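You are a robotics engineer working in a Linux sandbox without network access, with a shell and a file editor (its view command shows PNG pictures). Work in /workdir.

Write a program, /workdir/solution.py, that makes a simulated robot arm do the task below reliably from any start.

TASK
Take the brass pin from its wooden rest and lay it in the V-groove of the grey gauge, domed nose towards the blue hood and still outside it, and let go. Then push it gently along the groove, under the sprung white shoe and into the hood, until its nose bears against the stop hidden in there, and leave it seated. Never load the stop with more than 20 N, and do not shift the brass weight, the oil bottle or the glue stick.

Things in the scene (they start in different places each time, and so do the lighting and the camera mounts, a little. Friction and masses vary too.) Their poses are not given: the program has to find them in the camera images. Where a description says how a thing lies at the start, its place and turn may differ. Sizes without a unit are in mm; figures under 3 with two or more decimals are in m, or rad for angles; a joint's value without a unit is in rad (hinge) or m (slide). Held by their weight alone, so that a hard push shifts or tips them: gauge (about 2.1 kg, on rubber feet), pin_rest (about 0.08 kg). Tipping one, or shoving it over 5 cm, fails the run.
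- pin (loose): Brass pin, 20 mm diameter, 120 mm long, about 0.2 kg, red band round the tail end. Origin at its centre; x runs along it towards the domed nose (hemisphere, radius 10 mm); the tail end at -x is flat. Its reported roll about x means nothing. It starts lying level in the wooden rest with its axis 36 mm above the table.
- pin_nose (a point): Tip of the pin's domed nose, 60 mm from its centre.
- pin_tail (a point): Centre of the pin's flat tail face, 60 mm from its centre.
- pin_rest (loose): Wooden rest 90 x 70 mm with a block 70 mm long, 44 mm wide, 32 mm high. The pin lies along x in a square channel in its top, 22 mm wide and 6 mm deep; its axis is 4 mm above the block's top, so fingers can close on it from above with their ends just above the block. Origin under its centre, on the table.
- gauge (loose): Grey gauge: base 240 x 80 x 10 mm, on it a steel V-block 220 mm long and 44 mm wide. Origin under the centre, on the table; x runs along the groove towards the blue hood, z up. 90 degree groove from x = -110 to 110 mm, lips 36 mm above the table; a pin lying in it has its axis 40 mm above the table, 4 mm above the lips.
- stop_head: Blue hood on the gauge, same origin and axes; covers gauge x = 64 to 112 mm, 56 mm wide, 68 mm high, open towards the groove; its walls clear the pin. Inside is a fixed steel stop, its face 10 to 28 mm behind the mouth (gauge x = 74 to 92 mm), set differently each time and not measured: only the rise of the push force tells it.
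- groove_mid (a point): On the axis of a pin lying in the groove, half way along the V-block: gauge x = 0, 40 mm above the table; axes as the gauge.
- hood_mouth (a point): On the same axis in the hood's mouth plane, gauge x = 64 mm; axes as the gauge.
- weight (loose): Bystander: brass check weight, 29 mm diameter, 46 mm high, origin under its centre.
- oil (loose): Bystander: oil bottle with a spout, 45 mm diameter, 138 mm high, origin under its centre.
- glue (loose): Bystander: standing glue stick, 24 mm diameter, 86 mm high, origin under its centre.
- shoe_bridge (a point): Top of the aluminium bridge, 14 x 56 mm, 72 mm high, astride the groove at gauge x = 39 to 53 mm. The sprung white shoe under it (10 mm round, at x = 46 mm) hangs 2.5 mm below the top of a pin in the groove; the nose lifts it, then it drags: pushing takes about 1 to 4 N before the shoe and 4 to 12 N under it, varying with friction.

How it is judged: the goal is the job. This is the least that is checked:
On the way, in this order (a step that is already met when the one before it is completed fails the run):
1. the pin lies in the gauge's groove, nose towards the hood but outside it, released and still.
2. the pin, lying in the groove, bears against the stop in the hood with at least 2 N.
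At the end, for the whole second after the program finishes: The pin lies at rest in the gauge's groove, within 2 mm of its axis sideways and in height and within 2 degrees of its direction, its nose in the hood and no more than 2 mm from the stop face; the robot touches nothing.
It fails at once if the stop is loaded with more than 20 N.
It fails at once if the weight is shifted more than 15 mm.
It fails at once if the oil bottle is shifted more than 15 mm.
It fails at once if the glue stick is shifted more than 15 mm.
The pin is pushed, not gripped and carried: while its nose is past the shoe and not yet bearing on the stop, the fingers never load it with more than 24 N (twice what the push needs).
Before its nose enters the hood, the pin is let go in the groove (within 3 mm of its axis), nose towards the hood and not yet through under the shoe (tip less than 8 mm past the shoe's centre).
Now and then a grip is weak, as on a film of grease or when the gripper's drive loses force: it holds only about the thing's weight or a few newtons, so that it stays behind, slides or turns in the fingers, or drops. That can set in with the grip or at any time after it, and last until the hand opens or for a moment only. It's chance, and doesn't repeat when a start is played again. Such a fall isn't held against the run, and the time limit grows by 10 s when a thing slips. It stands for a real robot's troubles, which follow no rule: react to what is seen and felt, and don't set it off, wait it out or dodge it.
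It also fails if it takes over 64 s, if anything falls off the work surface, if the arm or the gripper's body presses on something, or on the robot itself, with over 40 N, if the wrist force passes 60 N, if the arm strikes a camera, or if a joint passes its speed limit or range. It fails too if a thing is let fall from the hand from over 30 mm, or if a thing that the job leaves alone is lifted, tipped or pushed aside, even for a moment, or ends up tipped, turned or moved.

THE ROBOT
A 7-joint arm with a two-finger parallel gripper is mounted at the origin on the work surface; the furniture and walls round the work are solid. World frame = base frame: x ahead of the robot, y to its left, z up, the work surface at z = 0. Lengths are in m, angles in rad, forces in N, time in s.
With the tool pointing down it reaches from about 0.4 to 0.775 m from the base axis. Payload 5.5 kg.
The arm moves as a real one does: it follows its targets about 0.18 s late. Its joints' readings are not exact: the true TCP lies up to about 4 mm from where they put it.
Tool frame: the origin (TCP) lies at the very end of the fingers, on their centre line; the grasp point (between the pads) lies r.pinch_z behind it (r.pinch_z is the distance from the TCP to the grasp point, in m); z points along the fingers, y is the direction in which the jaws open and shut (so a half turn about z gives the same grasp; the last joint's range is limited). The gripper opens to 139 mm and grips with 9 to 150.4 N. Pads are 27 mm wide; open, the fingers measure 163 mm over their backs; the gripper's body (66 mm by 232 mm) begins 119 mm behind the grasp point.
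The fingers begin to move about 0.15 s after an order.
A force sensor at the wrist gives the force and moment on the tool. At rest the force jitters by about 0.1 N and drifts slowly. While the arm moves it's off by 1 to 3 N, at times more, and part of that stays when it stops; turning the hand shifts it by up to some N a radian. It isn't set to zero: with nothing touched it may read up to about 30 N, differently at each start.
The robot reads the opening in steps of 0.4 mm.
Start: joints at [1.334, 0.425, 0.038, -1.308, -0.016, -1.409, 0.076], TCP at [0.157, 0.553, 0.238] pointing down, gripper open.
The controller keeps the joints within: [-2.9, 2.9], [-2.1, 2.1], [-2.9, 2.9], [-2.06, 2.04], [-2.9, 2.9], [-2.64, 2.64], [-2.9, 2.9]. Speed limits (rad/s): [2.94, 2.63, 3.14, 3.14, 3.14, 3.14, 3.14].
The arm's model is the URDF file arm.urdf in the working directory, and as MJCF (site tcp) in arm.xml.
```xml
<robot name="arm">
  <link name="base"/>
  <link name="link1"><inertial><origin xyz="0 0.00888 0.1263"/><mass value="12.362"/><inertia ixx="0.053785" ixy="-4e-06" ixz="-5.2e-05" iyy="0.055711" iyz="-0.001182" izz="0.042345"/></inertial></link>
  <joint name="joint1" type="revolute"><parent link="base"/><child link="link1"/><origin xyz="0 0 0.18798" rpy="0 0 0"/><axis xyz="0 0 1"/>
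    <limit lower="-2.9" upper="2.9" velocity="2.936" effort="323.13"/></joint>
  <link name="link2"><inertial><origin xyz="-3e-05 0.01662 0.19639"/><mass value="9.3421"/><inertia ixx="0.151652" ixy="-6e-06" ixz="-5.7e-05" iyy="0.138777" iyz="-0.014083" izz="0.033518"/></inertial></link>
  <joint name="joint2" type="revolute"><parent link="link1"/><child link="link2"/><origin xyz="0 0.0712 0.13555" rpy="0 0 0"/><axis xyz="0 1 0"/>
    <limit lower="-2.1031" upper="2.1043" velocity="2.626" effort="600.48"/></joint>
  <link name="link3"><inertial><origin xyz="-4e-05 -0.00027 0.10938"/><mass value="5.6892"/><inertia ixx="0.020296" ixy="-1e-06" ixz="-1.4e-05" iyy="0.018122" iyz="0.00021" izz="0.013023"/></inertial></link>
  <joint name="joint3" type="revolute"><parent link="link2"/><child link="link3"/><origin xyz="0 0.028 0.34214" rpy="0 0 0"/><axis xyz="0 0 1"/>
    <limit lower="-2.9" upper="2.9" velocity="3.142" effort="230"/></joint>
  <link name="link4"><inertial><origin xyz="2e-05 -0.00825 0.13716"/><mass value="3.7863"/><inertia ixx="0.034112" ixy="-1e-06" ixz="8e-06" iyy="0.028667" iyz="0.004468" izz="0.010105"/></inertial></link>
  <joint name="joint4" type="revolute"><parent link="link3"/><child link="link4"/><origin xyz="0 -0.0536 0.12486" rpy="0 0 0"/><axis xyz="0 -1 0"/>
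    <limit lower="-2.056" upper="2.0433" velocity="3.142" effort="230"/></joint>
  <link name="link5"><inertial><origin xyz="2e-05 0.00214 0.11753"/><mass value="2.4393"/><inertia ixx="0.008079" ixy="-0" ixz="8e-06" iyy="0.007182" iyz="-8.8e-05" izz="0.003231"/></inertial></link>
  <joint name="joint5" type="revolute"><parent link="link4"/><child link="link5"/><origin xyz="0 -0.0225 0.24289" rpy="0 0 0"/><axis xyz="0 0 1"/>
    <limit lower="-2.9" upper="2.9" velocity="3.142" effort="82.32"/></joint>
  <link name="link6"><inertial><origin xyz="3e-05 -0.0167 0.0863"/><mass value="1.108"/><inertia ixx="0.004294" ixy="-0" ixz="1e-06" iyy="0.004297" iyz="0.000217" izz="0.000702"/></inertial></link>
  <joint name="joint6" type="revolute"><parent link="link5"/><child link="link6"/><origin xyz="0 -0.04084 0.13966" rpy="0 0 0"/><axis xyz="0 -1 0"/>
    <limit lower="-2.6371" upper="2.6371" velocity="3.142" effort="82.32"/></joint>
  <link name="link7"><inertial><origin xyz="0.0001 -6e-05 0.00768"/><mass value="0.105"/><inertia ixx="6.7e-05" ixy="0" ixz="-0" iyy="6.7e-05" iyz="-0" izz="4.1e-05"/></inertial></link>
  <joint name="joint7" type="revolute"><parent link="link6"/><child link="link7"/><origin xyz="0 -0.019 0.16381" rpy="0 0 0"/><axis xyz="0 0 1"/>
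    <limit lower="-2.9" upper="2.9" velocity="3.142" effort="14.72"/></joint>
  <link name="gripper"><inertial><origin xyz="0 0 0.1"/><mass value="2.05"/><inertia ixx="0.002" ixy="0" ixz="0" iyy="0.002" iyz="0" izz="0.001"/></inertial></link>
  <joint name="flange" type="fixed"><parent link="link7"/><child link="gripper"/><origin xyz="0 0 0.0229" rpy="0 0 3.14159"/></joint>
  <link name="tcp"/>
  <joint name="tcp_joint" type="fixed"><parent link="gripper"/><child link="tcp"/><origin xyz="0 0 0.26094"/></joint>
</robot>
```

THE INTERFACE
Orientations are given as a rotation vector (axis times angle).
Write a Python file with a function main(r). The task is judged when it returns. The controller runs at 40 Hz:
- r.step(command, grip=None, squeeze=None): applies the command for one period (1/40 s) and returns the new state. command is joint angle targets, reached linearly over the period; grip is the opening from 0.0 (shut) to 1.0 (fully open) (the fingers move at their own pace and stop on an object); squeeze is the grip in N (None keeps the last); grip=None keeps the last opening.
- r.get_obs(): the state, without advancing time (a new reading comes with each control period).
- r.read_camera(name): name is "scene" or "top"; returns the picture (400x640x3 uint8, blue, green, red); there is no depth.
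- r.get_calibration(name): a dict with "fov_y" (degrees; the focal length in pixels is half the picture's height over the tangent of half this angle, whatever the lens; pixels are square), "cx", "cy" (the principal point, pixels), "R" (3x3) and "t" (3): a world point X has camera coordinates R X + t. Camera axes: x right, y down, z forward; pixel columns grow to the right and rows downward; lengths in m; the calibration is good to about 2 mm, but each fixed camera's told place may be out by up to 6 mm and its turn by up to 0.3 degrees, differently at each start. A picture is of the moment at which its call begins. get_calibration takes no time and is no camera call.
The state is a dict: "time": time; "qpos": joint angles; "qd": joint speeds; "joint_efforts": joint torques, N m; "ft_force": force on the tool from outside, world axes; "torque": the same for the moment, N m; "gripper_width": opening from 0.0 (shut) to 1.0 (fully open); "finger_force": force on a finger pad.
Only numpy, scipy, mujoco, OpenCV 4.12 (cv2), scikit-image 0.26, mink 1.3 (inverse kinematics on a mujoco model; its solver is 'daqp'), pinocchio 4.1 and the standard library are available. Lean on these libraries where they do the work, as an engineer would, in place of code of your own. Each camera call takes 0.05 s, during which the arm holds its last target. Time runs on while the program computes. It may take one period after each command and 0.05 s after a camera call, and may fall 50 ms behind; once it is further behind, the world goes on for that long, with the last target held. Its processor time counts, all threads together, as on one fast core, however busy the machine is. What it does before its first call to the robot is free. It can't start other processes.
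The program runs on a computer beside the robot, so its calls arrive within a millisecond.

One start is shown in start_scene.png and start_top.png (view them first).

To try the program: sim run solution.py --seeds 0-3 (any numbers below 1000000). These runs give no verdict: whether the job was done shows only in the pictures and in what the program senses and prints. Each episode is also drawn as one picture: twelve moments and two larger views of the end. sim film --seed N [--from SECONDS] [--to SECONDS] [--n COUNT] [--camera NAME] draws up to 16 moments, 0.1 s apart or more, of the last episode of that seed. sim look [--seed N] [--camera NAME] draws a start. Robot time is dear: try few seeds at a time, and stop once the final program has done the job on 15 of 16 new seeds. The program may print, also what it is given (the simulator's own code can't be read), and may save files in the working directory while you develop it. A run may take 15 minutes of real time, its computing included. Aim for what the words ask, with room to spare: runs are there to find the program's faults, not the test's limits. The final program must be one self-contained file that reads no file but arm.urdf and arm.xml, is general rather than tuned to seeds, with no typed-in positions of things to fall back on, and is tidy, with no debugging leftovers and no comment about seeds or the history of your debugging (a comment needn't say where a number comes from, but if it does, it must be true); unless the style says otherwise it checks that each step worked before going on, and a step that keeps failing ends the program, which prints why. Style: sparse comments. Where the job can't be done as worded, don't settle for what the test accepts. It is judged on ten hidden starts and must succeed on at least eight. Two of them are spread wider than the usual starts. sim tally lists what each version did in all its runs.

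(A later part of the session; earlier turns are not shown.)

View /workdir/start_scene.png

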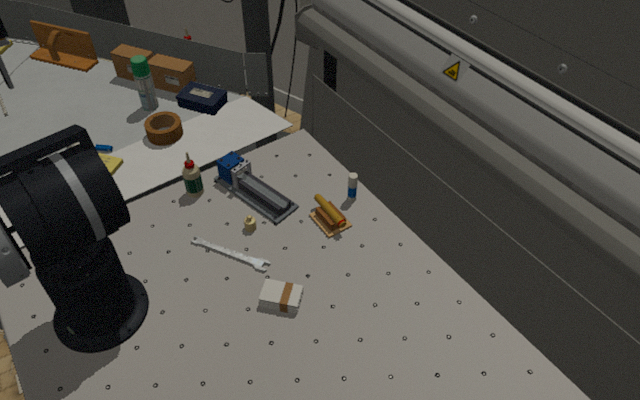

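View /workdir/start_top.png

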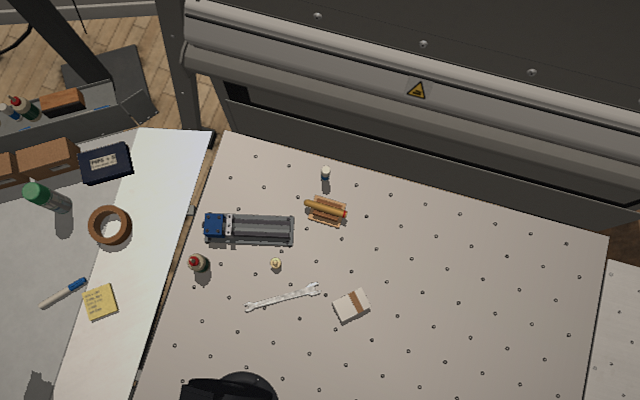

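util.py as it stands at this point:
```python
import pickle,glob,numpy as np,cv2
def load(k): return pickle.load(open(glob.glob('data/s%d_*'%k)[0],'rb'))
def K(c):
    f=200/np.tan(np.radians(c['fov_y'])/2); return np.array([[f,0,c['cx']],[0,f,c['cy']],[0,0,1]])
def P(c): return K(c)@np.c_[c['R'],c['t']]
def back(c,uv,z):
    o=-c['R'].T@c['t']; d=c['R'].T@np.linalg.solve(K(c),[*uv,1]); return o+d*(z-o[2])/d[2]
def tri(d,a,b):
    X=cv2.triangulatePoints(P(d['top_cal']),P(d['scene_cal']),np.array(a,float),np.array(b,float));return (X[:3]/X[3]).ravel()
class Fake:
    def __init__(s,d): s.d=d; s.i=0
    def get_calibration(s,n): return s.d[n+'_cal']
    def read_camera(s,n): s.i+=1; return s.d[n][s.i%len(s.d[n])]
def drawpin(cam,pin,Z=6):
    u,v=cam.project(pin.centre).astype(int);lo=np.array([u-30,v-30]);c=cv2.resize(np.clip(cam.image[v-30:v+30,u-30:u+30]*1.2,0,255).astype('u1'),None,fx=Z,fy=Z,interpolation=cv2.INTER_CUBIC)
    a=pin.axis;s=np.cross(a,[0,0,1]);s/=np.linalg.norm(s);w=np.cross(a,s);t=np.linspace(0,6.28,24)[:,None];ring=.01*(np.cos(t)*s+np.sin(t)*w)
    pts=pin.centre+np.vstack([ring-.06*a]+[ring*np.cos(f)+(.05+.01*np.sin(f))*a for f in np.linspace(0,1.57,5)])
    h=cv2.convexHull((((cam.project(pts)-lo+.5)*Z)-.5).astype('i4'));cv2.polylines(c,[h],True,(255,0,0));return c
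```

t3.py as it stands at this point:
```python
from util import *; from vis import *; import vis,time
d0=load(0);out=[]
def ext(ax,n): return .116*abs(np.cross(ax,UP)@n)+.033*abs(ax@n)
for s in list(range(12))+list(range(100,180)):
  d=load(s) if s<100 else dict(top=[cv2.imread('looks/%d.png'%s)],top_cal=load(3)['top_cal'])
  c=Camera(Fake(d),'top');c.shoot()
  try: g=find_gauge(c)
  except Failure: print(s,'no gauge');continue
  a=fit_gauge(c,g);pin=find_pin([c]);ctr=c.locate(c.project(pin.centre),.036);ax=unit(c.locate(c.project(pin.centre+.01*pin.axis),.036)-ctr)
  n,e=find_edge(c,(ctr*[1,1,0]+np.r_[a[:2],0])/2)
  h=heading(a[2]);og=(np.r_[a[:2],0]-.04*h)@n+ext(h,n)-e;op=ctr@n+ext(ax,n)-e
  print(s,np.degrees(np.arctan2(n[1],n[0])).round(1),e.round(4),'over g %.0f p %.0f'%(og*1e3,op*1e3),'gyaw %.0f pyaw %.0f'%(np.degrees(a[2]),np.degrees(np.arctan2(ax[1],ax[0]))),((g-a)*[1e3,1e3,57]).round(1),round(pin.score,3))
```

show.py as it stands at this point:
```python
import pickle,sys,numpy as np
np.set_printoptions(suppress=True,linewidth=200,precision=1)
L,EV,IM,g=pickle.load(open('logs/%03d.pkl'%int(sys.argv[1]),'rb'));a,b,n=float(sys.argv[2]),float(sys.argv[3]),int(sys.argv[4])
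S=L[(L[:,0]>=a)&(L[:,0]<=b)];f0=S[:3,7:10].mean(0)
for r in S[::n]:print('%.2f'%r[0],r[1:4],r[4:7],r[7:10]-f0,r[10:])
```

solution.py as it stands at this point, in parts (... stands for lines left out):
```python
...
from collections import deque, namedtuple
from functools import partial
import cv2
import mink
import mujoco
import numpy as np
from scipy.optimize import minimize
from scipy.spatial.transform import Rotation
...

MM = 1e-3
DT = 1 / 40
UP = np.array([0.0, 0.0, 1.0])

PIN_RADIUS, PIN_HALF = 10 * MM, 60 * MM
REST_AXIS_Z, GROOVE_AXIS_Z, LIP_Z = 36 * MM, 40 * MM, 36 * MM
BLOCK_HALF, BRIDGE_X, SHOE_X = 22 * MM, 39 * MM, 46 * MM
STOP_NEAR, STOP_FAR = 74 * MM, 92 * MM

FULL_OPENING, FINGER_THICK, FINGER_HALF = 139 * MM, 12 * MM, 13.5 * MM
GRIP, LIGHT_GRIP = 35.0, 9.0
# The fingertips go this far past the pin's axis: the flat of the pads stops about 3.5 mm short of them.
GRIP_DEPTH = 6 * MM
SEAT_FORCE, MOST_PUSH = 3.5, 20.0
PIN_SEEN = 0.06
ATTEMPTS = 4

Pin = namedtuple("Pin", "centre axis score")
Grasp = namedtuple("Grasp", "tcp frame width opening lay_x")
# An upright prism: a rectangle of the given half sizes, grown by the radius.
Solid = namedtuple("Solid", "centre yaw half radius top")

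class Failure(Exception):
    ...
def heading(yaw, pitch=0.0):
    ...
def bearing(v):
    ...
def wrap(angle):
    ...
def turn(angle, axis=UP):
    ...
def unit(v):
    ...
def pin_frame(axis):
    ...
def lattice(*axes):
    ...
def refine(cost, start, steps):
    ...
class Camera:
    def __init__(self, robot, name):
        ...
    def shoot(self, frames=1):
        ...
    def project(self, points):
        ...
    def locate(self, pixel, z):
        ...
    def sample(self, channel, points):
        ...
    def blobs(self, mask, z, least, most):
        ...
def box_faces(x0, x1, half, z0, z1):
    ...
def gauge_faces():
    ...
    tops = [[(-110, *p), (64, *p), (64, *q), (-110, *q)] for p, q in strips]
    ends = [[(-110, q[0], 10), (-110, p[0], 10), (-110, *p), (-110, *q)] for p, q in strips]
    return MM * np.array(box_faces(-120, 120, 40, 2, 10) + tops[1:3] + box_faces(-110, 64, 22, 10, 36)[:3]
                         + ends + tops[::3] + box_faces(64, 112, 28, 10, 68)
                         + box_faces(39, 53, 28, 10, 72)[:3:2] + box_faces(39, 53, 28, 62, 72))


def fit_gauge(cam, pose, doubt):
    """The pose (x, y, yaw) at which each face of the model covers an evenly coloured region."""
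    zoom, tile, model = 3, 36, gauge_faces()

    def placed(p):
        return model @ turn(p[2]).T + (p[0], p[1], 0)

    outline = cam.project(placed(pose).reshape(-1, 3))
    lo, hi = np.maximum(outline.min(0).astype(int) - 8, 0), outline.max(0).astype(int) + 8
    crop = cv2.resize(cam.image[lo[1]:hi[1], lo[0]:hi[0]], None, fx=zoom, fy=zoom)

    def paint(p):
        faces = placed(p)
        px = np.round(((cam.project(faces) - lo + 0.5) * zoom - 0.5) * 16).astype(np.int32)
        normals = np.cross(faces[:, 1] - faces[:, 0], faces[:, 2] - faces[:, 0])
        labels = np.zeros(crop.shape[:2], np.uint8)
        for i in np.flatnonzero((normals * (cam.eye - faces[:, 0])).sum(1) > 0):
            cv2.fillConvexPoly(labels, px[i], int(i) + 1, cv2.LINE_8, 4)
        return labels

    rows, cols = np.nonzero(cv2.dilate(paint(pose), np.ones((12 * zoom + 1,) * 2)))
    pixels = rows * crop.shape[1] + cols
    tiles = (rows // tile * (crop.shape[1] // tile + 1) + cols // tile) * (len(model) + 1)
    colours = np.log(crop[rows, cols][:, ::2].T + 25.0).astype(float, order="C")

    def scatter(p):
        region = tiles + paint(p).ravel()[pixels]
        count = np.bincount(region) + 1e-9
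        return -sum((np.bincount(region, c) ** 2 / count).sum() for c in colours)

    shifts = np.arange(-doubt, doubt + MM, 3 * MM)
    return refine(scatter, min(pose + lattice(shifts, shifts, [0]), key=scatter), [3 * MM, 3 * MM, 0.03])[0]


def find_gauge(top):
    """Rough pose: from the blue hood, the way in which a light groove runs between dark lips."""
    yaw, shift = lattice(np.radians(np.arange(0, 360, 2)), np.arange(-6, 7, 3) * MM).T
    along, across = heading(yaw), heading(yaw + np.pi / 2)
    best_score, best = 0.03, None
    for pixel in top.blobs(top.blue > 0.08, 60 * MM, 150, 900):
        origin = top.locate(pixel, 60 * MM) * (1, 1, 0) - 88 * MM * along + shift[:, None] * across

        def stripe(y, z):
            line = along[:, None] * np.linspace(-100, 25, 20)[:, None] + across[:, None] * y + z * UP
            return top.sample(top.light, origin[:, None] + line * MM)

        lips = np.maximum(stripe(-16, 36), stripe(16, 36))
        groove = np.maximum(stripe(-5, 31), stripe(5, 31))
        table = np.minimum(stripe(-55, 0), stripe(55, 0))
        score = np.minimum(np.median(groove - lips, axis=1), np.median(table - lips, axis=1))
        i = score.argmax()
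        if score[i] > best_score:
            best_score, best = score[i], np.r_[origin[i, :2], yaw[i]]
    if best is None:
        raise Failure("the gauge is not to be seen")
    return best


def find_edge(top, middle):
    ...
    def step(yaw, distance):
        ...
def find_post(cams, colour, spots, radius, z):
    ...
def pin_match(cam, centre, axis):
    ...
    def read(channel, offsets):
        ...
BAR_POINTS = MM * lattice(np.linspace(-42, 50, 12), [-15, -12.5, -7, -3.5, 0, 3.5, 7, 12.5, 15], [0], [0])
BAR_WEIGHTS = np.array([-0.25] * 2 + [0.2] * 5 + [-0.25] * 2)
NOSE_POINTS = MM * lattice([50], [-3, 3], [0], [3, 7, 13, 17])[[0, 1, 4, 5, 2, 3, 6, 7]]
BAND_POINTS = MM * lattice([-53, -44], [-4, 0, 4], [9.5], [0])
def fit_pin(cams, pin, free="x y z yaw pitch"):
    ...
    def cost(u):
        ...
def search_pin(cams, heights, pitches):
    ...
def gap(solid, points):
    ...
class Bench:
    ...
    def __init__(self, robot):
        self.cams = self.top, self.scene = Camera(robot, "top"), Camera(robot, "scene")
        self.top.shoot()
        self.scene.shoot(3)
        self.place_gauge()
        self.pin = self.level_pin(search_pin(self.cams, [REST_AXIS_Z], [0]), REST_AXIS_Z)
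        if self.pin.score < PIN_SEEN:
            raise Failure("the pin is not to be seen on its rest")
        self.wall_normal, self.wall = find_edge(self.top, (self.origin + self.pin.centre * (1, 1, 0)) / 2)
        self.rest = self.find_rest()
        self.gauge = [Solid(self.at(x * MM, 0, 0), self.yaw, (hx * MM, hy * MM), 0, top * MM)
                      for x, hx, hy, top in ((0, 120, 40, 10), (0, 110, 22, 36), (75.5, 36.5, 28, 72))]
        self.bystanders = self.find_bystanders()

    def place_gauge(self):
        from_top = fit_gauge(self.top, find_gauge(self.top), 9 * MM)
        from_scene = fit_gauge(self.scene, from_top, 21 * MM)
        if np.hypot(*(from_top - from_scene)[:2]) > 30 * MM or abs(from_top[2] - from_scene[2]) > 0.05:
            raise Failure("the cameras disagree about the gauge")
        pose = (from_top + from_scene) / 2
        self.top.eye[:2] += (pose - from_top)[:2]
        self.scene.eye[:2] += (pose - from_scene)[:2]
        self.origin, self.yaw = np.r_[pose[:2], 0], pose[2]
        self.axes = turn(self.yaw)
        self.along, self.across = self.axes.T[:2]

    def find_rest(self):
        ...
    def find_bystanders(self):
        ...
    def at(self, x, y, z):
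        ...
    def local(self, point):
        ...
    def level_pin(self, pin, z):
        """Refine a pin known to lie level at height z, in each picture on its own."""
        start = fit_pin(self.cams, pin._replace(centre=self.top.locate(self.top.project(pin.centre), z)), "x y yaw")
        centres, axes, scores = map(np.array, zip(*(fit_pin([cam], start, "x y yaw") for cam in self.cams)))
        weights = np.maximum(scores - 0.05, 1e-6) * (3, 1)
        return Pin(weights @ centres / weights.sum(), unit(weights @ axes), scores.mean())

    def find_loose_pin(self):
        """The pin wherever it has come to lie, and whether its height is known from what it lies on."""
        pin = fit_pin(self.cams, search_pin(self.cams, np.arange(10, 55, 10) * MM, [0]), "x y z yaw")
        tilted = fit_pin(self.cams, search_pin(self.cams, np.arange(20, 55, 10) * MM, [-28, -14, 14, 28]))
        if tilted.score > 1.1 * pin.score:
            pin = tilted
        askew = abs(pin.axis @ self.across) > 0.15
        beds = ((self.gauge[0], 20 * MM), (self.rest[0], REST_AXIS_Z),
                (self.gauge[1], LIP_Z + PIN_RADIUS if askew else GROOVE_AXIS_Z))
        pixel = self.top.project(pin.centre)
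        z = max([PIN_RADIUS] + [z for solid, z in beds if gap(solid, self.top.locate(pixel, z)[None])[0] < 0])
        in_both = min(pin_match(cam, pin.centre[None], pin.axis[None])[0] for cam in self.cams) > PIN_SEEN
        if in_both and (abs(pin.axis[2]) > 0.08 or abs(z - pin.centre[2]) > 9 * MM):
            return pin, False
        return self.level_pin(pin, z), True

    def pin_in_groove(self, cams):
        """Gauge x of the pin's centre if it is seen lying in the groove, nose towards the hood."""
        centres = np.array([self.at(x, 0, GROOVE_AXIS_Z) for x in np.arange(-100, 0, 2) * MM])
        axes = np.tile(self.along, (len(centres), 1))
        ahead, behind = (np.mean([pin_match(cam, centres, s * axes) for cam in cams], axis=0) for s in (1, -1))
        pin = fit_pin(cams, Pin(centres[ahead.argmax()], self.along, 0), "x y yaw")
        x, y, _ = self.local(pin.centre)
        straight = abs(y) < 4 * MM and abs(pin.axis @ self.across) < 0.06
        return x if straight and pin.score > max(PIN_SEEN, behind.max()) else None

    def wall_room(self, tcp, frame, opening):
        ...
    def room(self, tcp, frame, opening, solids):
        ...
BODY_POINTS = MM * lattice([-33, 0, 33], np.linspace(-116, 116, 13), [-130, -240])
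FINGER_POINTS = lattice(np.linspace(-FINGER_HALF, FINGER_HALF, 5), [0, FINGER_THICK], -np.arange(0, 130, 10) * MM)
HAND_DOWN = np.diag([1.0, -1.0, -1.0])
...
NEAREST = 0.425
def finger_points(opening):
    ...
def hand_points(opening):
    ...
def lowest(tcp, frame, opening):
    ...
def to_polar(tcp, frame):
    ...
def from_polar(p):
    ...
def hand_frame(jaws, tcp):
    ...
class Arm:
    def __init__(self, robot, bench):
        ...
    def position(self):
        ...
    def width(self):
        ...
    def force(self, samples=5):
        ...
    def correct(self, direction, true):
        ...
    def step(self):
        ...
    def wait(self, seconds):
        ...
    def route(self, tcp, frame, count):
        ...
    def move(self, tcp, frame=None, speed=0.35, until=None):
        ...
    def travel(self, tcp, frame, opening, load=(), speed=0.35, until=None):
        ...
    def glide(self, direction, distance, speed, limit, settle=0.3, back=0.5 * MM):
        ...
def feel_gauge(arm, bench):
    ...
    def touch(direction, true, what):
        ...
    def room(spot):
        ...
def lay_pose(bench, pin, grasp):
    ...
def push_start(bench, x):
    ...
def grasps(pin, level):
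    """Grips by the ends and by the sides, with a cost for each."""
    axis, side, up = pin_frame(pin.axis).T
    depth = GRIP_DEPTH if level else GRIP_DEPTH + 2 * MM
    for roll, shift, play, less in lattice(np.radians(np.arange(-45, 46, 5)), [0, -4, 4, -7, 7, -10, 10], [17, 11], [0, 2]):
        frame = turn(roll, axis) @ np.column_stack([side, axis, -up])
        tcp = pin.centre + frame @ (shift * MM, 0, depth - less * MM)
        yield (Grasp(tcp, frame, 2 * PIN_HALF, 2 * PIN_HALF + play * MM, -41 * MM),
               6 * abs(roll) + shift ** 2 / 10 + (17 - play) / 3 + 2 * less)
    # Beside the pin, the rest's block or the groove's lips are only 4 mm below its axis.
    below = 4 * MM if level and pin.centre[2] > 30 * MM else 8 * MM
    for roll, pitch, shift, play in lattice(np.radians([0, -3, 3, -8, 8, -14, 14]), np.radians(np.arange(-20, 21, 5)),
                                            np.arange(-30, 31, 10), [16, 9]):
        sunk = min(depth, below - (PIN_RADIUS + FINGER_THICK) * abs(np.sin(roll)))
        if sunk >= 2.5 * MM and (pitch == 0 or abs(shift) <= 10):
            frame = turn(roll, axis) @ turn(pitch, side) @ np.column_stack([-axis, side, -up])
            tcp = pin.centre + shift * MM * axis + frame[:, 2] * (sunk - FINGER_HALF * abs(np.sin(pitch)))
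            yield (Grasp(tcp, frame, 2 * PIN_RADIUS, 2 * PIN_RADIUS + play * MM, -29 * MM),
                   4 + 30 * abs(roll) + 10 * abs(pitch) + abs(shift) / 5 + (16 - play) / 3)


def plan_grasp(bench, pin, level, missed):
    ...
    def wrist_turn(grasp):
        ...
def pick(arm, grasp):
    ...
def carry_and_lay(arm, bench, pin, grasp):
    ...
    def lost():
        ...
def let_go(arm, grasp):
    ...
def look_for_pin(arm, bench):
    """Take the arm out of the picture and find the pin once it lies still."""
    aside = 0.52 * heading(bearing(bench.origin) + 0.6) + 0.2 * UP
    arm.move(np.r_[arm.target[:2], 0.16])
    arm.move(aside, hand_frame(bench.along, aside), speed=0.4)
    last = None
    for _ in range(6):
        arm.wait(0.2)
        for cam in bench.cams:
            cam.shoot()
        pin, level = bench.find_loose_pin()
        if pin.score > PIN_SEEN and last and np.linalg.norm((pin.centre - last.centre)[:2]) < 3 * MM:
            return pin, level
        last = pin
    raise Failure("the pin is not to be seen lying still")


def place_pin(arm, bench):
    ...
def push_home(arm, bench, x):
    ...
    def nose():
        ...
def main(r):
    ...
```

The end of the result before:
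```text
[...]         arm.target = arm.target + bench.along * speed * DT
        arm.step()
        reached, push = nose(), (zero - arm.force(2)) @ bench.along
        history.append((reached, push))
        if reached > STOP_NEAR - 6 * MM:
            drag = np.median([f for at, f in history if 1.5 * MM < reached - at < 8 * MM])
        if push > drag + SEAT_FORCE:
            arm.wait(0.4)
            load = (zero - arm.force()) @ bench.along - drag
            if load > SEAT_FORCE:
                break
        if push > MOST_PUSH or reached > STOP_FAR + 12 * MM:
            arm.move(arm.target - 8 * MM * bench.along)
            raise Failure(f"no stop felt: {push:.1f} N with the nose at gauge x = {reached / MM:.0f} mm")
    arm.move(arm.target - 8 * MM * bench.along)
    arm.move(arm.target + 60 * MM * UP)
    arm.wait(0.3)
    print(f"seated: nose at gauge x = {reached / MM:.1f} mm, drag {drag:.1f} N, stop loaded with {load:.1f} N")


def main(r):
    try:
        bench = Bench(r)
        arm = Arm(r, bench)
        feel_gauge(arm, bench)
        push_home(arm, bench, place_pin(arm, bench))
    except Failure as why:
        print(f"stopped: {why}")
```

```bash
cd /workdir; for s in $(seq 1000 1159); do f=$(sim look --seed $s --camera top | awk '/picture/{print $2}'); mv $f looks/$s.png; done
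cat > t3.py <<'E'
from util import *; from solution import *; import os
cal=load(3)['top_cal'];rows=[]
for f in sorted(glob.glob('looks/*.png')):
  s=os.path.basename(f)[:-4];c=Camera(Fake(dict(top=[cv2.imread(f)],top_cal=cal)),'top');c.shoot()
  try:
    g=find_gauge(c);a=fit_gauge(c,g,.009);pin=fit_pin([c],search_pin([c],[.036],[0]),'x y yaw');n,e=find_edge(c,(pin.centre*[1,1,0]+np.r_[a[:2],0])/2)
  except Failure as x: print(s,x);continue
  r=np.r_[a[:2],np.degrees(a[2]),np.hypot(*(g-a)[:2])*1e3,abs(g[2]-a[2])*57,pin.centre[:2],np.degrees(bearing(pin.axis)),pin.score,np.degrees(bearing(n)),e];rows.append(r)
  if not(65<r[2]<112 and r[3]<7 and -10<r[7]<95 and r[8]>.085 and .66<e<.73): print(s,r.round(3))
np.set_printoptions(suppress=True,precision=3,linewidth=150);print(len(rows));print(np.min(rows,0));print(np.max(rows,0))
E
python t3.py
```

```text
1024 [  0.542  -0.11  103.408   9.719   1.4     0.391  -0.292  45.435   0.116
 -20.192   0.714]
1031 [ 5.8700e-01 -1.6100e-01  9.5504e+01  2.6100e+00  1.4960e+00  4.0800e-01
 -3.9200e-01  4.1493e+01  6.3000e-02 -2.0446e+01  7.1900e-01]
1073 [  0.568  -0.112  90.698  10.924   0.695   0.461  -0.421  22.839   0.151
 -22.145   0.696]
111 [ 5.19000e-01 -5.90000e-02  1.02907e+02  8.87000e+00  1.08700e+00
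  4.29000e-01 -2.80000e-01  2.19210e+01  1.51000e-01 -1.90910e+01
  6.99000e-01]
1121 [  0.462  -0.162  87.673   7.023   2.315   0.399  -0.408  -3.583   0.148
 -20.074   0.692]
1123 [  0.589  -0.093  86.773   8.721   0.769   0.502  -0.32   44.721   0.15
 -21.826   0.712]
162 [  0.55   -0.193  99.25    8.41    1.243   0.437  -0.411  55.916   0.163
 -21.643   0.695]
240
[  0.395  -0.22   71.81    0.065   0.006   0.352  -0.514  -4.849   0.063 -27.951   0.667]
[  0.607   0.009 110.824  10.924   2.871   0.59   -0.207  88.967   0.21  -14.255   0.729]
```

```bash
cd /workdir; python - <<'E'
from util import *; from solution import *
cal=load(3)['top_cal'];T=[]
for s in (1024,1073,111,1121,1123,162,1031,140):
  c=Camera(Fake(dict(top=[cv2.imread('looks/%d.png'%s)],top_cal=cal)),'top');c.shoot();g=find_gauge(c);a=fit_gauge(c,g,.009)
  u=c.project(np.r_[a[:2],.03]).astype(int)-[60,40]
  if s==1031:u+=[70,60]
  im=cv2.resize(np.clip(c.image[u[1]:u[1]+80,u[0]:u[0]+120]*1.3,0,255).astype('u1'),None,fx=4,fy=4,interpolation=2)
  F=gauge_faces()[[4,18,25]] if 0 else gauge_faces()
  for f in F:
    if np.ptp(f[:,2])==0: cv2.polylines(im,[((c.project(f@turn(a[2]).T+[a[0],a[1],0])-u+.5)*4).astype('i4')],True,(0,255,0))
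  T.append(im)
cv2.imwrite('z.png',np.vstack([np.hstack(T[:4]),np.hstack(T[4:])]))
E
```

View /workdir/z.png

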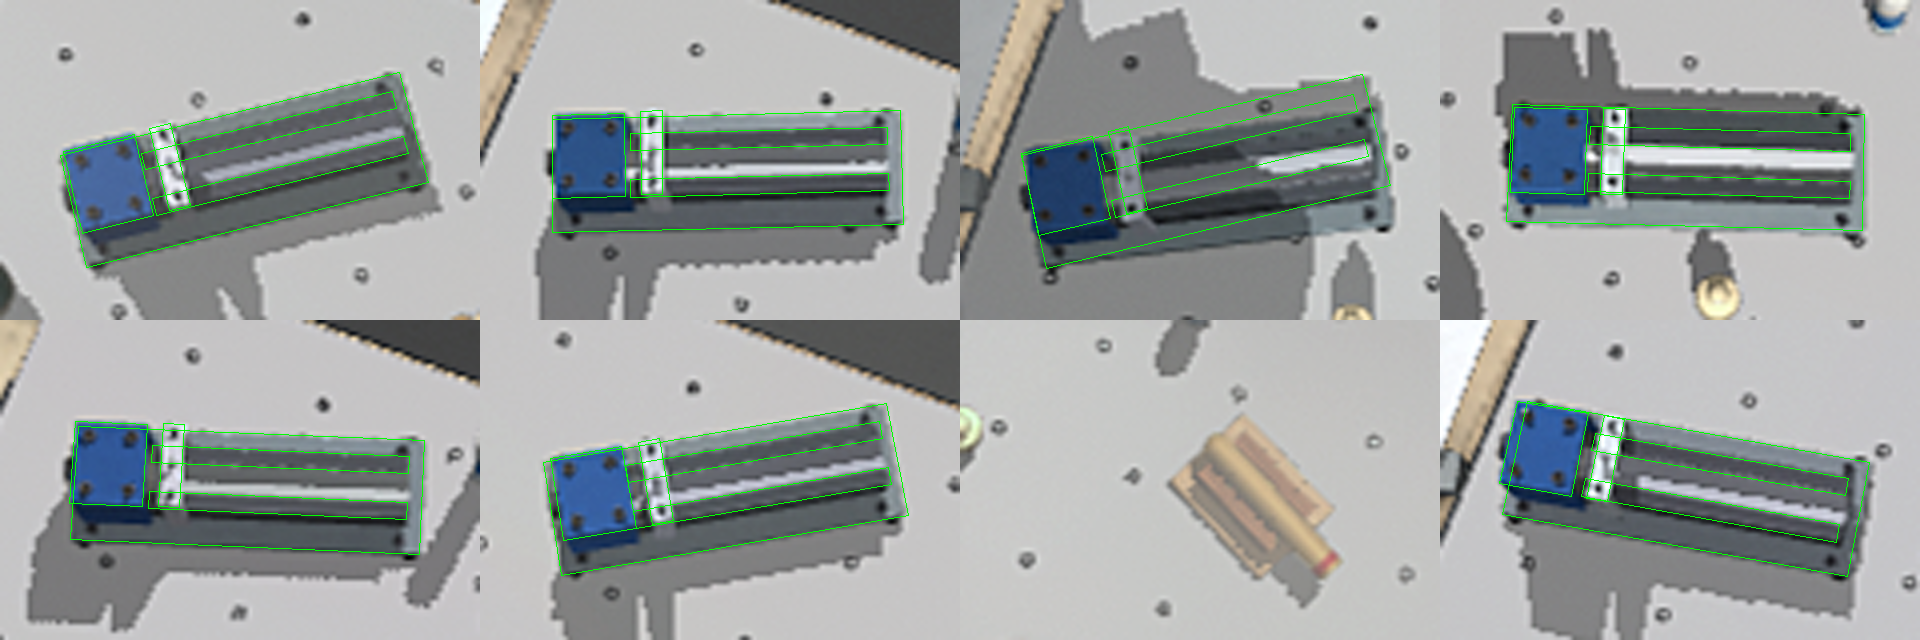

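```bash
cd /workdir; python - <<'E'
s=open('solution.py').read()
def rep(a,b):
    global s
    assert a in s,a
    s=s.replace(a,b)
def between(a,b,new):
    global s
    i=s.index(a);j=s.index(b,i);s=s[:i]+new+s[j:]
rep("def fit_gauge(cam, pose, doubt):","def fit_gauge(cam, pose, shift, swing):")
rep('''evenly coloured region."""
    zoom''','''evenly coloured region.

    The search first tries shifts up to `shift` and turns about the hood up to `swing` degrees.
    """
    zoom''')
between("    outline = cam.project(placed(pose)","    crop =",'''    shifts = np.arange(-shift, shift + MM, 3 * MM)
    starts = pose + lattice(shifts, shifts, np.radians(np.arange(-swing, swing + 1, 2)))
    starts[:, :2] += HOOD_X * (heading(pose[2]) - heading(starts[:, 2]))[:, :2]
    outline = cam.project(np.vstack([placed(p)[:5].reshape(-1, 3) for p in starts[[0, -1]]] + [*placed(pose)]))
    lo, hi = np.maximum(outline.min(0).astype(int) - 8, 0), outline.max(0).astype(int) + 8
''')
between("    shifts = np.arange(-doubt","def find_gauge",'''    return refine(scatter, min(starts, key=scatter), [3 * MM, 3 * MM, 0.03])[0]


''')
rep("outline = cam.project(np.vstack([placed(p)[:5].reshape(-1, 3) for p in starts[[0, -1]]] + [*placed(pose)]))","outline = cam.project(placed(pose).reshape(-1, 3))")
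rep("astype(int) - 8, 0), outline.max(0).astype(int) + 8","astype(int) - 12, 0), outline.max(0).astype(int) + 12")
rep("np.ones((12 * zoom + 1,) * 2)","np.ones(((12 + swing) * zoom + 1,) * 2)")
rep("- 88 * MM * along","- HOOD_X * along")
rep("BLOCK_HALF, BRIDGE_X, SHOE_X = 22 * MM, 39 * MM, 46 * MM","BLOCK_HALF, BRIDGE_X, SHOE_X, HOOD_X = 22 * MM, 39 * MM, 46 * MM, 88 * MM")
rep("find_gauge(self.top), 9 * MM)","find_gauge(self.top), 6 * MM, 10)")
rep("from_top, 21 * MM)","from_top, 21 * MM, 0)")
rep("PIN_SEEN = 0.06\n","")
rep('''        if self.pin.score < PIN_SEEN:
            raise Failure("the pin is not to be seen on its rest")
''','''        if self.pin.score < 0.04:
            raise Failure("the pin is not to be seen on its rest")
        self.plain_score = 0.3 * self.pin.score  # a later match must beat this to count as seen
''')
rep("for cam in self.cams) > PIN_SEEN","for cam in self.cams) > self.plain_score")
rep("max(PIN_SEEN, behind","max(self.plain_score, behind")
rep("pin.score > PIN_SEEN and last","pin.score > bench.plain_score and last")
s=s.replace("plain_score","least_score")
rep("scores - 0.05, 1e-6)","scores - 0.03, 1e-6)")
rep("    for roll, shift, play, less in lattice(np.radians(np.arange(-45, 46, 5)), [0, -4, 4, -7, 7, -10, 10], [17, 11], [0, 2]):","    for roll, shift, play, less in lattice(np.radians(np.arange(-45, 46, 5)), [0, -4, 4, -7, 7, -10, 10],\n                                           [17, 11], [0, 2]):")
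open('solution.py','w').write(s)
E
sed -i 's/fit_gauge(c,g,.009)/fit_gauge(c,g,.006,10)/; s/r\[3\]<7/r[3]<7 and r[4]<3/' t3.py; python t3.py; python t1.py 2>/dev/null | awk '{print}' | sed 's/ w .* t / t /'
python - <<'E'
# scores of the laid pin in the scene camera from the logged runs
from util import *; from solution import *
for k in range(1,27):
  L,EV,IM,g=pickle.load(open('logs/%03d.pkl'%k,'rb'));out=[]
  for nm,im,eye,M in IM[1:]:
    if nm!='scene':continue
    c=Camera.__new__(Camera);c.name=nm;c.eye=eye;c.matrix=M;c.balance=np.ones(3,'f4');c.robot=Fake({nm:[im]});c.shoot()
    C=np.array([np.r_[g[:2],.04]+x*heading(g[2]) for x in np.arange(-.1,0,.002)]);out.append(round(float(pin_match(c,C,np.tile(heading(g[2]),(len(C),1))).max()),2))
  print(k,out,end='; ')
E
```

```text
1024 [  0.542  -0.11  103.157   9.73    1.151   0.391  -0.292  45.435   0.116
 -20.176   0.714]
1031 [ 5.8700e-01 -1.6200e-01  9.5479e+01  2.8680e+00  1.4710e+00  4.0800e-01
 -3.9200e-01  4.1493e+01  6.3000e-02 -2.0745e+01  7.2000e-01]
1073 [  0.569  -0.113  90.395  11.018   0.393   0.461  -0.421  22.839   0.151
 -22.129   0.696]
111 [ 5.0800e-01 -6.1000e-02  9.6571e+01  2.3950e+00  7.3900e+00  4.2900e-01
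 -2.8000e-01  2.1921e+01  1.5100e-01 -1.9028e+01  6.9800e-01]
1121 [  0.462  -0.163  87.493   7.119   2.494   0.399  -0.408  -3.583   0.148
 -20.071   0.692]
1123 [  0.589  -0.094  86.72    8.73    0.717   0.502  -0.32   44.721   0.15
 -21.825   0.712]
162 [  0.549  -0.193  98.928   8.173   0.924   0.437  -0.411  55.916   0.163
 -21.632   0.695]
240
[  0.394  -0.22   71.851   0.002   0.004   0.352  -0.514  -4.849   0.063 -27.929   0.667]
[  0.606   0.009 110.788  11.018   7.39    0.59   -0.207  88.967   0.21  -14.257   0.729]
0 edge -20.2 0.711 pin 0.17 0.20 [0. 0.] 0.0 t 0.58 0.05
1 edge -20.0 0.708 pin 0.13 0.20 [ 0.3 -1.1] 1.3 t 0.59 0.04
2 edge -20.0 0.710 pin 0.15 0.21 [-0.9 -2.1] 1.0 t 0.54 0.05
3 edge -19.8 0.711 pin 0.15 0.22 [-0.3 -1.7] 0.4 t 0.51 0.04
4 edge -20.3 0.703 pin 0.16 0.20 [-1.   1.5] 0.9 t 0.47 0.04
5 edge -20.3 0.708 pin 0.19 0.28 [-3.8  0.2] 0.4 t 0.51 0.05
6 edge -19.8 0.713 pin 0.12 0.18 [-0.7 -0.9] -1.0 t 0.53 0.04
7 edge -20.0 0.710 pin 0.18 0.22 [ 1.  -0.1] -0.4 t 0.54 0.05
8 edge -20.0 0.713 pin 0.16 0.18 [-2.5 -3. ] 0.5 t 0.55 0.05
9 edge -20.3 0.713 pin 0.15 0.24 [0.6 0.5] 1.7 t 0.55 0.04
10 edge -20.1 0.711 pin 0.14 0.18 [0.6 0.7] 0.2 t 0.55 0.04
11 edge -19.9 0.702 pin 0.16 0.23 [-3.  -4.1] -0.1 t 0.55 0.06
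12 edge -20.3 0.709 pin 0.16 0.22 [-0.2  0.7] 0.1 t 0.53 0.04
13 edge -19.8 0.708 pin 0.15 0.23 [-0.4 -3.1] -0.2 t 0.53 0.05
14 edge -20.1 0.711 pin 0.15 0.23 [-0.3  0.5] -3.1 t 0.57 0.05
15 edge -19.9 0.704 pin 0.17 0.20 [-0.1 -0.2] 0.3 t 0.55 0.05
16 edge -19.7 0.711 pin 0.15 0.20 [-0.3 -0.1] 0.3 t 0.58 0.05
17 edge -19.9 0.708 pin 0.18 0.32 [-0.4 -0.8] -0.3 t 0.52 0.18
18 edge -19.9 0.712 pin 0.14 0.25 [-0.8 -1.2] -0.3 t 0.57 0.04
19 edge -19.9 0.707 pin 0.15 0.21 [ 2.4 -2.2] 0.2 t 0.54 0.05
20 edge -19.8 0.716 pin 0.15 0.19 [ 0.6 -0.4] -0.2 t 0.53 0.12
21 edge -20.0 0.715 pin 0.16 0.19 [-0.7 -0.1] 0.3 t 0.54 0.04
22 edge -19.8 0.712 pin 0.09 0.16 [ 1.3 -0.3] 1.7 t 0.57 0.05
23 edge -20.1 0.714 pin 0.14 0.18 [-1.9 -1.3] 0.9 t 0.58 0.05
1 [0.0, 0.16]; 2 [0.01, 0.29]; 3 [0.0, 0.0, 0.01]; 4 [0.01, 0.28]; 5 [0.0, 0.15]; 6 [-0.01, 0.29]; 7 [-0.0, 0.26]; 8 [0.0, 0.27]; 9 [0.01, 0.01, 0.01, 0.27]; 10 [-0.0, 0.3]; 11 [-0.0, 0.0, 0.0]; 12 [-0.01, -0.0, -0.0, 0.17]; 13 [-0.02, -0.01, -0.02, 0.27]; 14 [0.01, 0.0, 0.0, 0.24]; 15 [0.01, 0.01, 0.01, 0.26]; 16 [0.02, 0.01, 0.01, 0.27]; 17 [-0.0, 0.0, 0.0, 0.2]; 18 [-0.01, -0.0, -0.0, 0.18]; 19 [0.02, 0.31, 0.31]; 20 [0.01, 0.29]; 21 [0.01, 0.03, 0.03, 0.25]; 22 [0.0, -0.0, -0.0, 0.26]; 23 [0.02, 0.32, 0.32]; 24 [0.01, 0.01, 0.01, 0.02, 0.01, 0.01, 0.01, 0.01, 0.01]; 25 [0.01, 0.01, 0.01, 0.27]; 26 [0.01, 0.0, 0.0, 0.28];
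```

```bash
cd /workdir; sim run solution.py --seeds 3000-3007; sim tally | tail -2
```

```text
seed 3000: ran (37.38 s, 0.46 s of it while the program computed)
  peaks (forces smoothed over 0.04 s; joint_speed as a share of its limit): {'wrist_N': 15.38, 'joint_speed': 0.46}
  printed:
    seated: nose at gauge x = 79.6 mm, drag 3.7 N, stop loaded with 5.4 N
seed 3001: ran (36.61 s, 0.46 s of it while the program computed)
  peaks (forces smoothed over 0.04 s; joint_speed as a share of its limit): {'wrist_N': 15.27, 'joint_speed': 0.51}
  printed:
    seated: nose at gauge x = 75.8 mm, drag 2.9 N, stop loaded with 5.7 N
seed 3002: ran (36.18 s, 0.47 s of it while the program computed)
  peaks (forces smoothed over 0.04 s; joint_speed as a share of its limit): {'wrist_N': 15.75, 'joint_speed': 0.58}
  printed:
    seated: nose at gauge x = 77.5 mm, drag 3.3 N, stop loaded with 5.3 N
seed 3003: ran (38.5 s, 0.53 s of it while the program computed)
  peaks (forces smoothed over 0.04 s; joint_speed as a share of its limit): {'wrist_N': 13.53, 'joint_speed': 0.62}
  printed:
    the grip is weak: gripping again
    seated: nose at gauge x = 77.4 mm, drag 3.3 N, stop loaded with 5.3 N
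seed 3004: ran (36.76 s, 0.41 s of it while the program computed)
  peaks (forces smoothed over 0.04 s; joint_speed as a share of its limit): {'wrist_N': 17.08, 'joint_speed': 0.61}
  printed:
    seated: nose at gauge x = 79.2 mm, drag 3.6 N, stop loaded with 5.7 N
seed 3005: ran (40.78 s, 0.47 s of it while the program computed)
  peaks (forces smoothed over 0.04 s; joint_speed as a share of its limit): {'wrist_N': 17.15, 'joint_speed': 0.49}
  printed:
    seated: nose at gauge x = 89.4 mm, drag 4.5 N, stop loaded with 7.0 N
seed 3006: ran (36.01 s, 0.43 s of it while the program computed)
  peaks (forces smoothed over 0.04 s; joint_speed as a share of its limit): {'wrist_N': 14.1, 'joint_speed': 0.47}
  printed:
    seated: nose at gauge x = 76.4 mm, drag 3.2 N, stop loaded with 6.1 N
seed 3007: ran (37.4 s, 0.47 s of it while the program computed)
  peaks (forces smoothed over 0.04 s; joint_speed as a share of its limit): {'wrist_N': 14.59, 'joint_speed': 0.49}
  printed:
    seated: nose at gauge x = 81.3 mm, drag 2.2 N, stop loaded with 5.6 N
seed 3000 drawn, picture: /workdir/pics/film_62_3000.png
seed 3001 drawn, picture: /workdir/pics/film_62_3001.png
seed 3002 drawn, picture: /workdir/pics/film_62_3002.png
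seed 3003 drawn, picture: /workdir/pics/film_62_3003.png
seed 3004 drawn, picture: /workdir/pics/film_62_3004.png
seed 3005 drawn, picture: /workdir/pics/film_62_3005.png
seed 3006 drawn, picture: /workdir/pics/film_62_3006.png
seed 3007 drawn, picture: /workdir/pics/film_62_3007.png
8 run
version 13, e3.py: 1 runs, on seeds 3; peak wrist force 16 N, highest fall 0 mm, largest shift of a thing to be left alone 0 mm
version 14, solution.py as it stands: 8 runs, on seeds 3000-3007; peak wrist force 17 N, highest fall 0 mm, largest shift of a thing to be left alone 0 mm
```

```bash
cd /workdir; sim run solution.py --seeds 3008-3015 | grep -v drawn; sim tally | tail -1; python - <<'E'
import cv2,glob,numpy as np
T=[]
for s in range(3000,3016):
    im=cv2.imread(glob.glob('pics/film_*_%d.png'%s)[0])[675+120:675+300,600+180:600+440];im=cv2.resize(im,None,fx=1.9,fy=1.9,interpolation=2);cv2.putText(im,str(s),(5,20),0,.7,(0,255,255),2);T.append(im)
cv2.imwrite('z.png',np.vstack([np.hstack(T[i:i+4]) for i in range(0,16,4)]))
E
```

View /workdir/z.png

```text
seed 3008: ran (38.22 s, 0.47 s of it while the program computed)
  peaks (forces smoothed over 0.04 s; joint_speed as a share of its limit): {'wrist_N': 20.14, 'joint_speed': 0.5}
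  printed:
    the grip is weak: gripping again
    seated: nose at gauge x = 75.8 mm, drag 3.1 N, stop loaded with 6.4 N
seed 3009: ran (37.27 s, 0.44 s of it while the program computed)
  peaks (forces smoothed over 0.04 s; joint_speed as a share of its limit): {'wrist_N': 15.89, 'joint_speed': 0.48}
  printed:
    seated: nose at gauge x = 79.6 mm, drag 2.8 N, stop loaded with 5.2 N
seed 3010: ran (38.11 s, 0.43 s of it while the program computed)
  peaks (forces smoothed over 0.04 s; joint_speed as a share of its limit): {'wrist_N': 12.13, 'joint_speed': 0.48}
  printed:
    seated: nose at gauge x = 83.2 mm, drag 2.7 N, stop loaded with 5.5 N
seed 3011: ran (38.1 s, 0.42 s of it while the program computed)
  peaks (forces smoothed over 0.04 s; joint_speed as a share of its limit): {'wrist_N': 16.04, 'joint_speed': 0.52}
  printed:
    seated: nose at gauge x = 83.4 mm, drag 3.0 N, stop loaded with 6.2 N
seed 3012: ran (39.14 s, 0.57 s of it while the program computed)
  peaks (forces smoothed over 0.04 s; joint_speed as a share of its limit): {'wrist_N': 13.88, 'joint_speed': 0.48}
  printed:
    seated: nose at gauge x = 87.9 mm, drag 2.8 N, stop loaded with 5.3 N
seed 3013: ran (43.92 s, 0.44 s of it while the program computed)
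  peaks (forces smoothed over 0.04 s; joint_speed as a share of its limit): {'wrist_N': 13.32, 'joint_speed': 0.49}
  printed:
    the grip is weak: gripping again
    the grip is weak: gripping again
    seated: nose at gauge x = 87.0 mm, drag 2.7 N, stop loaded with 5.1 N
seed 3014: ran (37.21 s, 0.43 s of it while the program computed)
  peaks (forces smoothed over 0.04 s; joint_speed as a share of its limit): {'wrist_N': 13.23, 'joint_speed': 0.51}
  printed:
    seated: nose at gauge x = 78.4 mm, drag 3.2 N, stop loaded with 5.3 N
seed 3015: ran (39.07 s, 0.44 s of it while the program computed)
  peaks (forces smoothed over 0.04 s; joint_speed as a share of its limit): {'wrist_N': 14.15, 'joint_speed': 0.49}
  printed:
    seated: nose at gauge x = 85.2 mm, drag 3.1 N, stop loaded with 5.5 N
8 run
version 14, solution.py as it stands: 16 runs, on seeds 3000-3015; peak wrist force 20 N, highest fall 0 mm, largest shift of a thing to be left alone 0 mm
```

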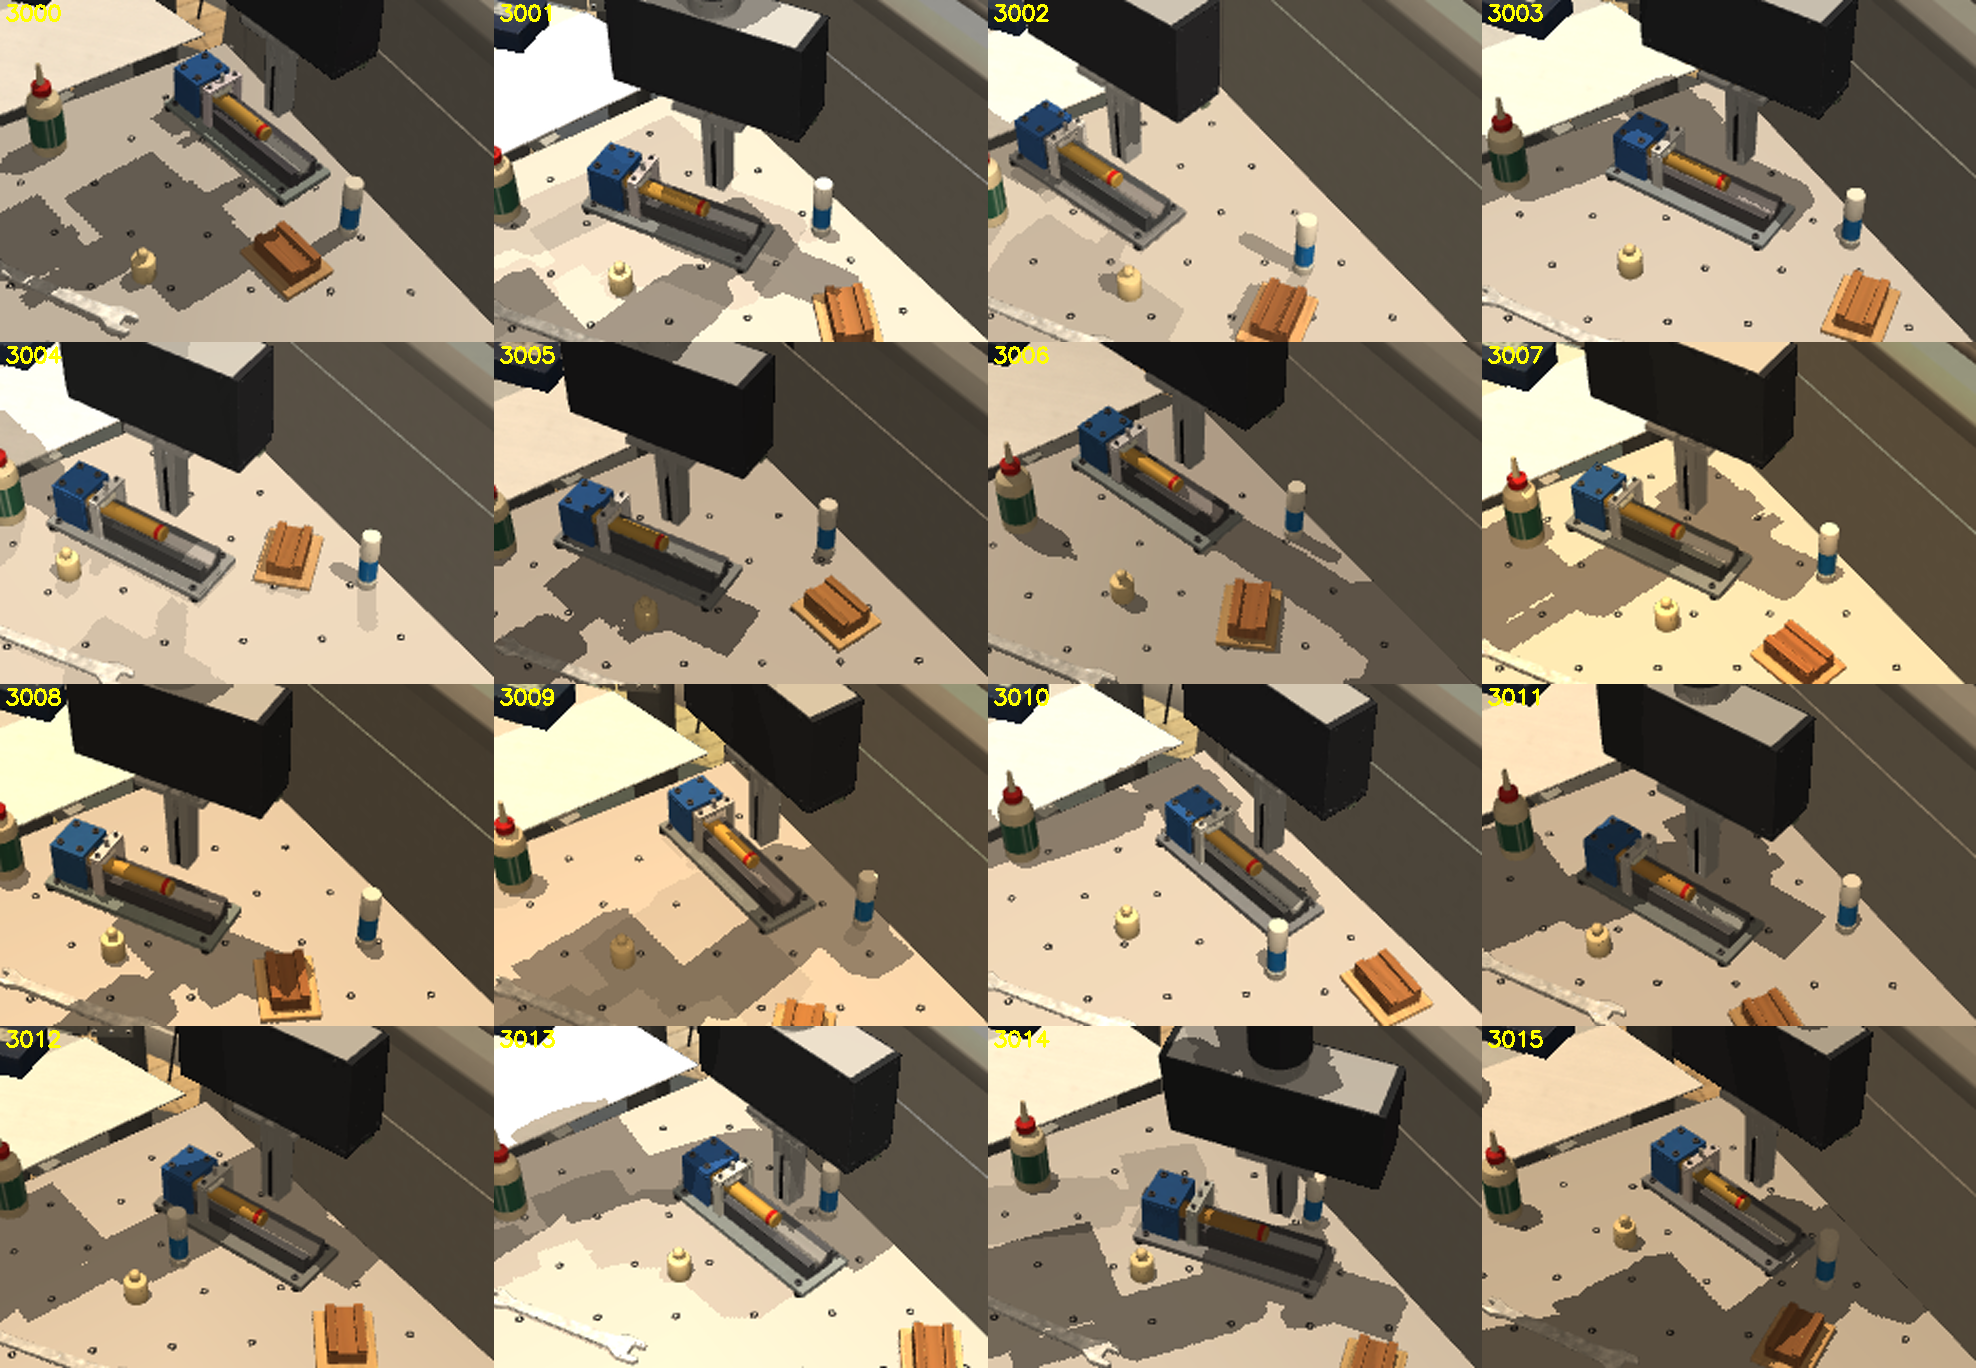

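```bash
cd /workdir; grep -n -i -E "seed|debug|open\(|pickle|print\(" solution.py; rm -rf cap.py e1.py e1.pkl e2.py e3.py dev.py shim.py inj.py seat.py vis.py armx.py t1.py t2.py t3.py ana.py show.py dry.py util.py d?.txt z*.png m_*.png data logs looks __pycache__; ls; sim tally | tail -1
```

```text
689:        print("the grip is weak: gripping again")
756:        print("the pin is not in the groove: looking for it")
796:    print(f"seated: nose at gauge x = {reached / MM:.1f} mm, drag {drag:.1f} N, stop loaded with {load:.1f} N")
806:        print(f"stopped: {why}")
arm.urdf
arm.xml
pics
solution.py
start_scene.png
start_top.png
version 14, solution.py as it stands: 16 runs, on seeds 3000-3015; peak wrist force 20 N, highest fall 0 mm, largest shift of a thing to be left alone 0 mm
```

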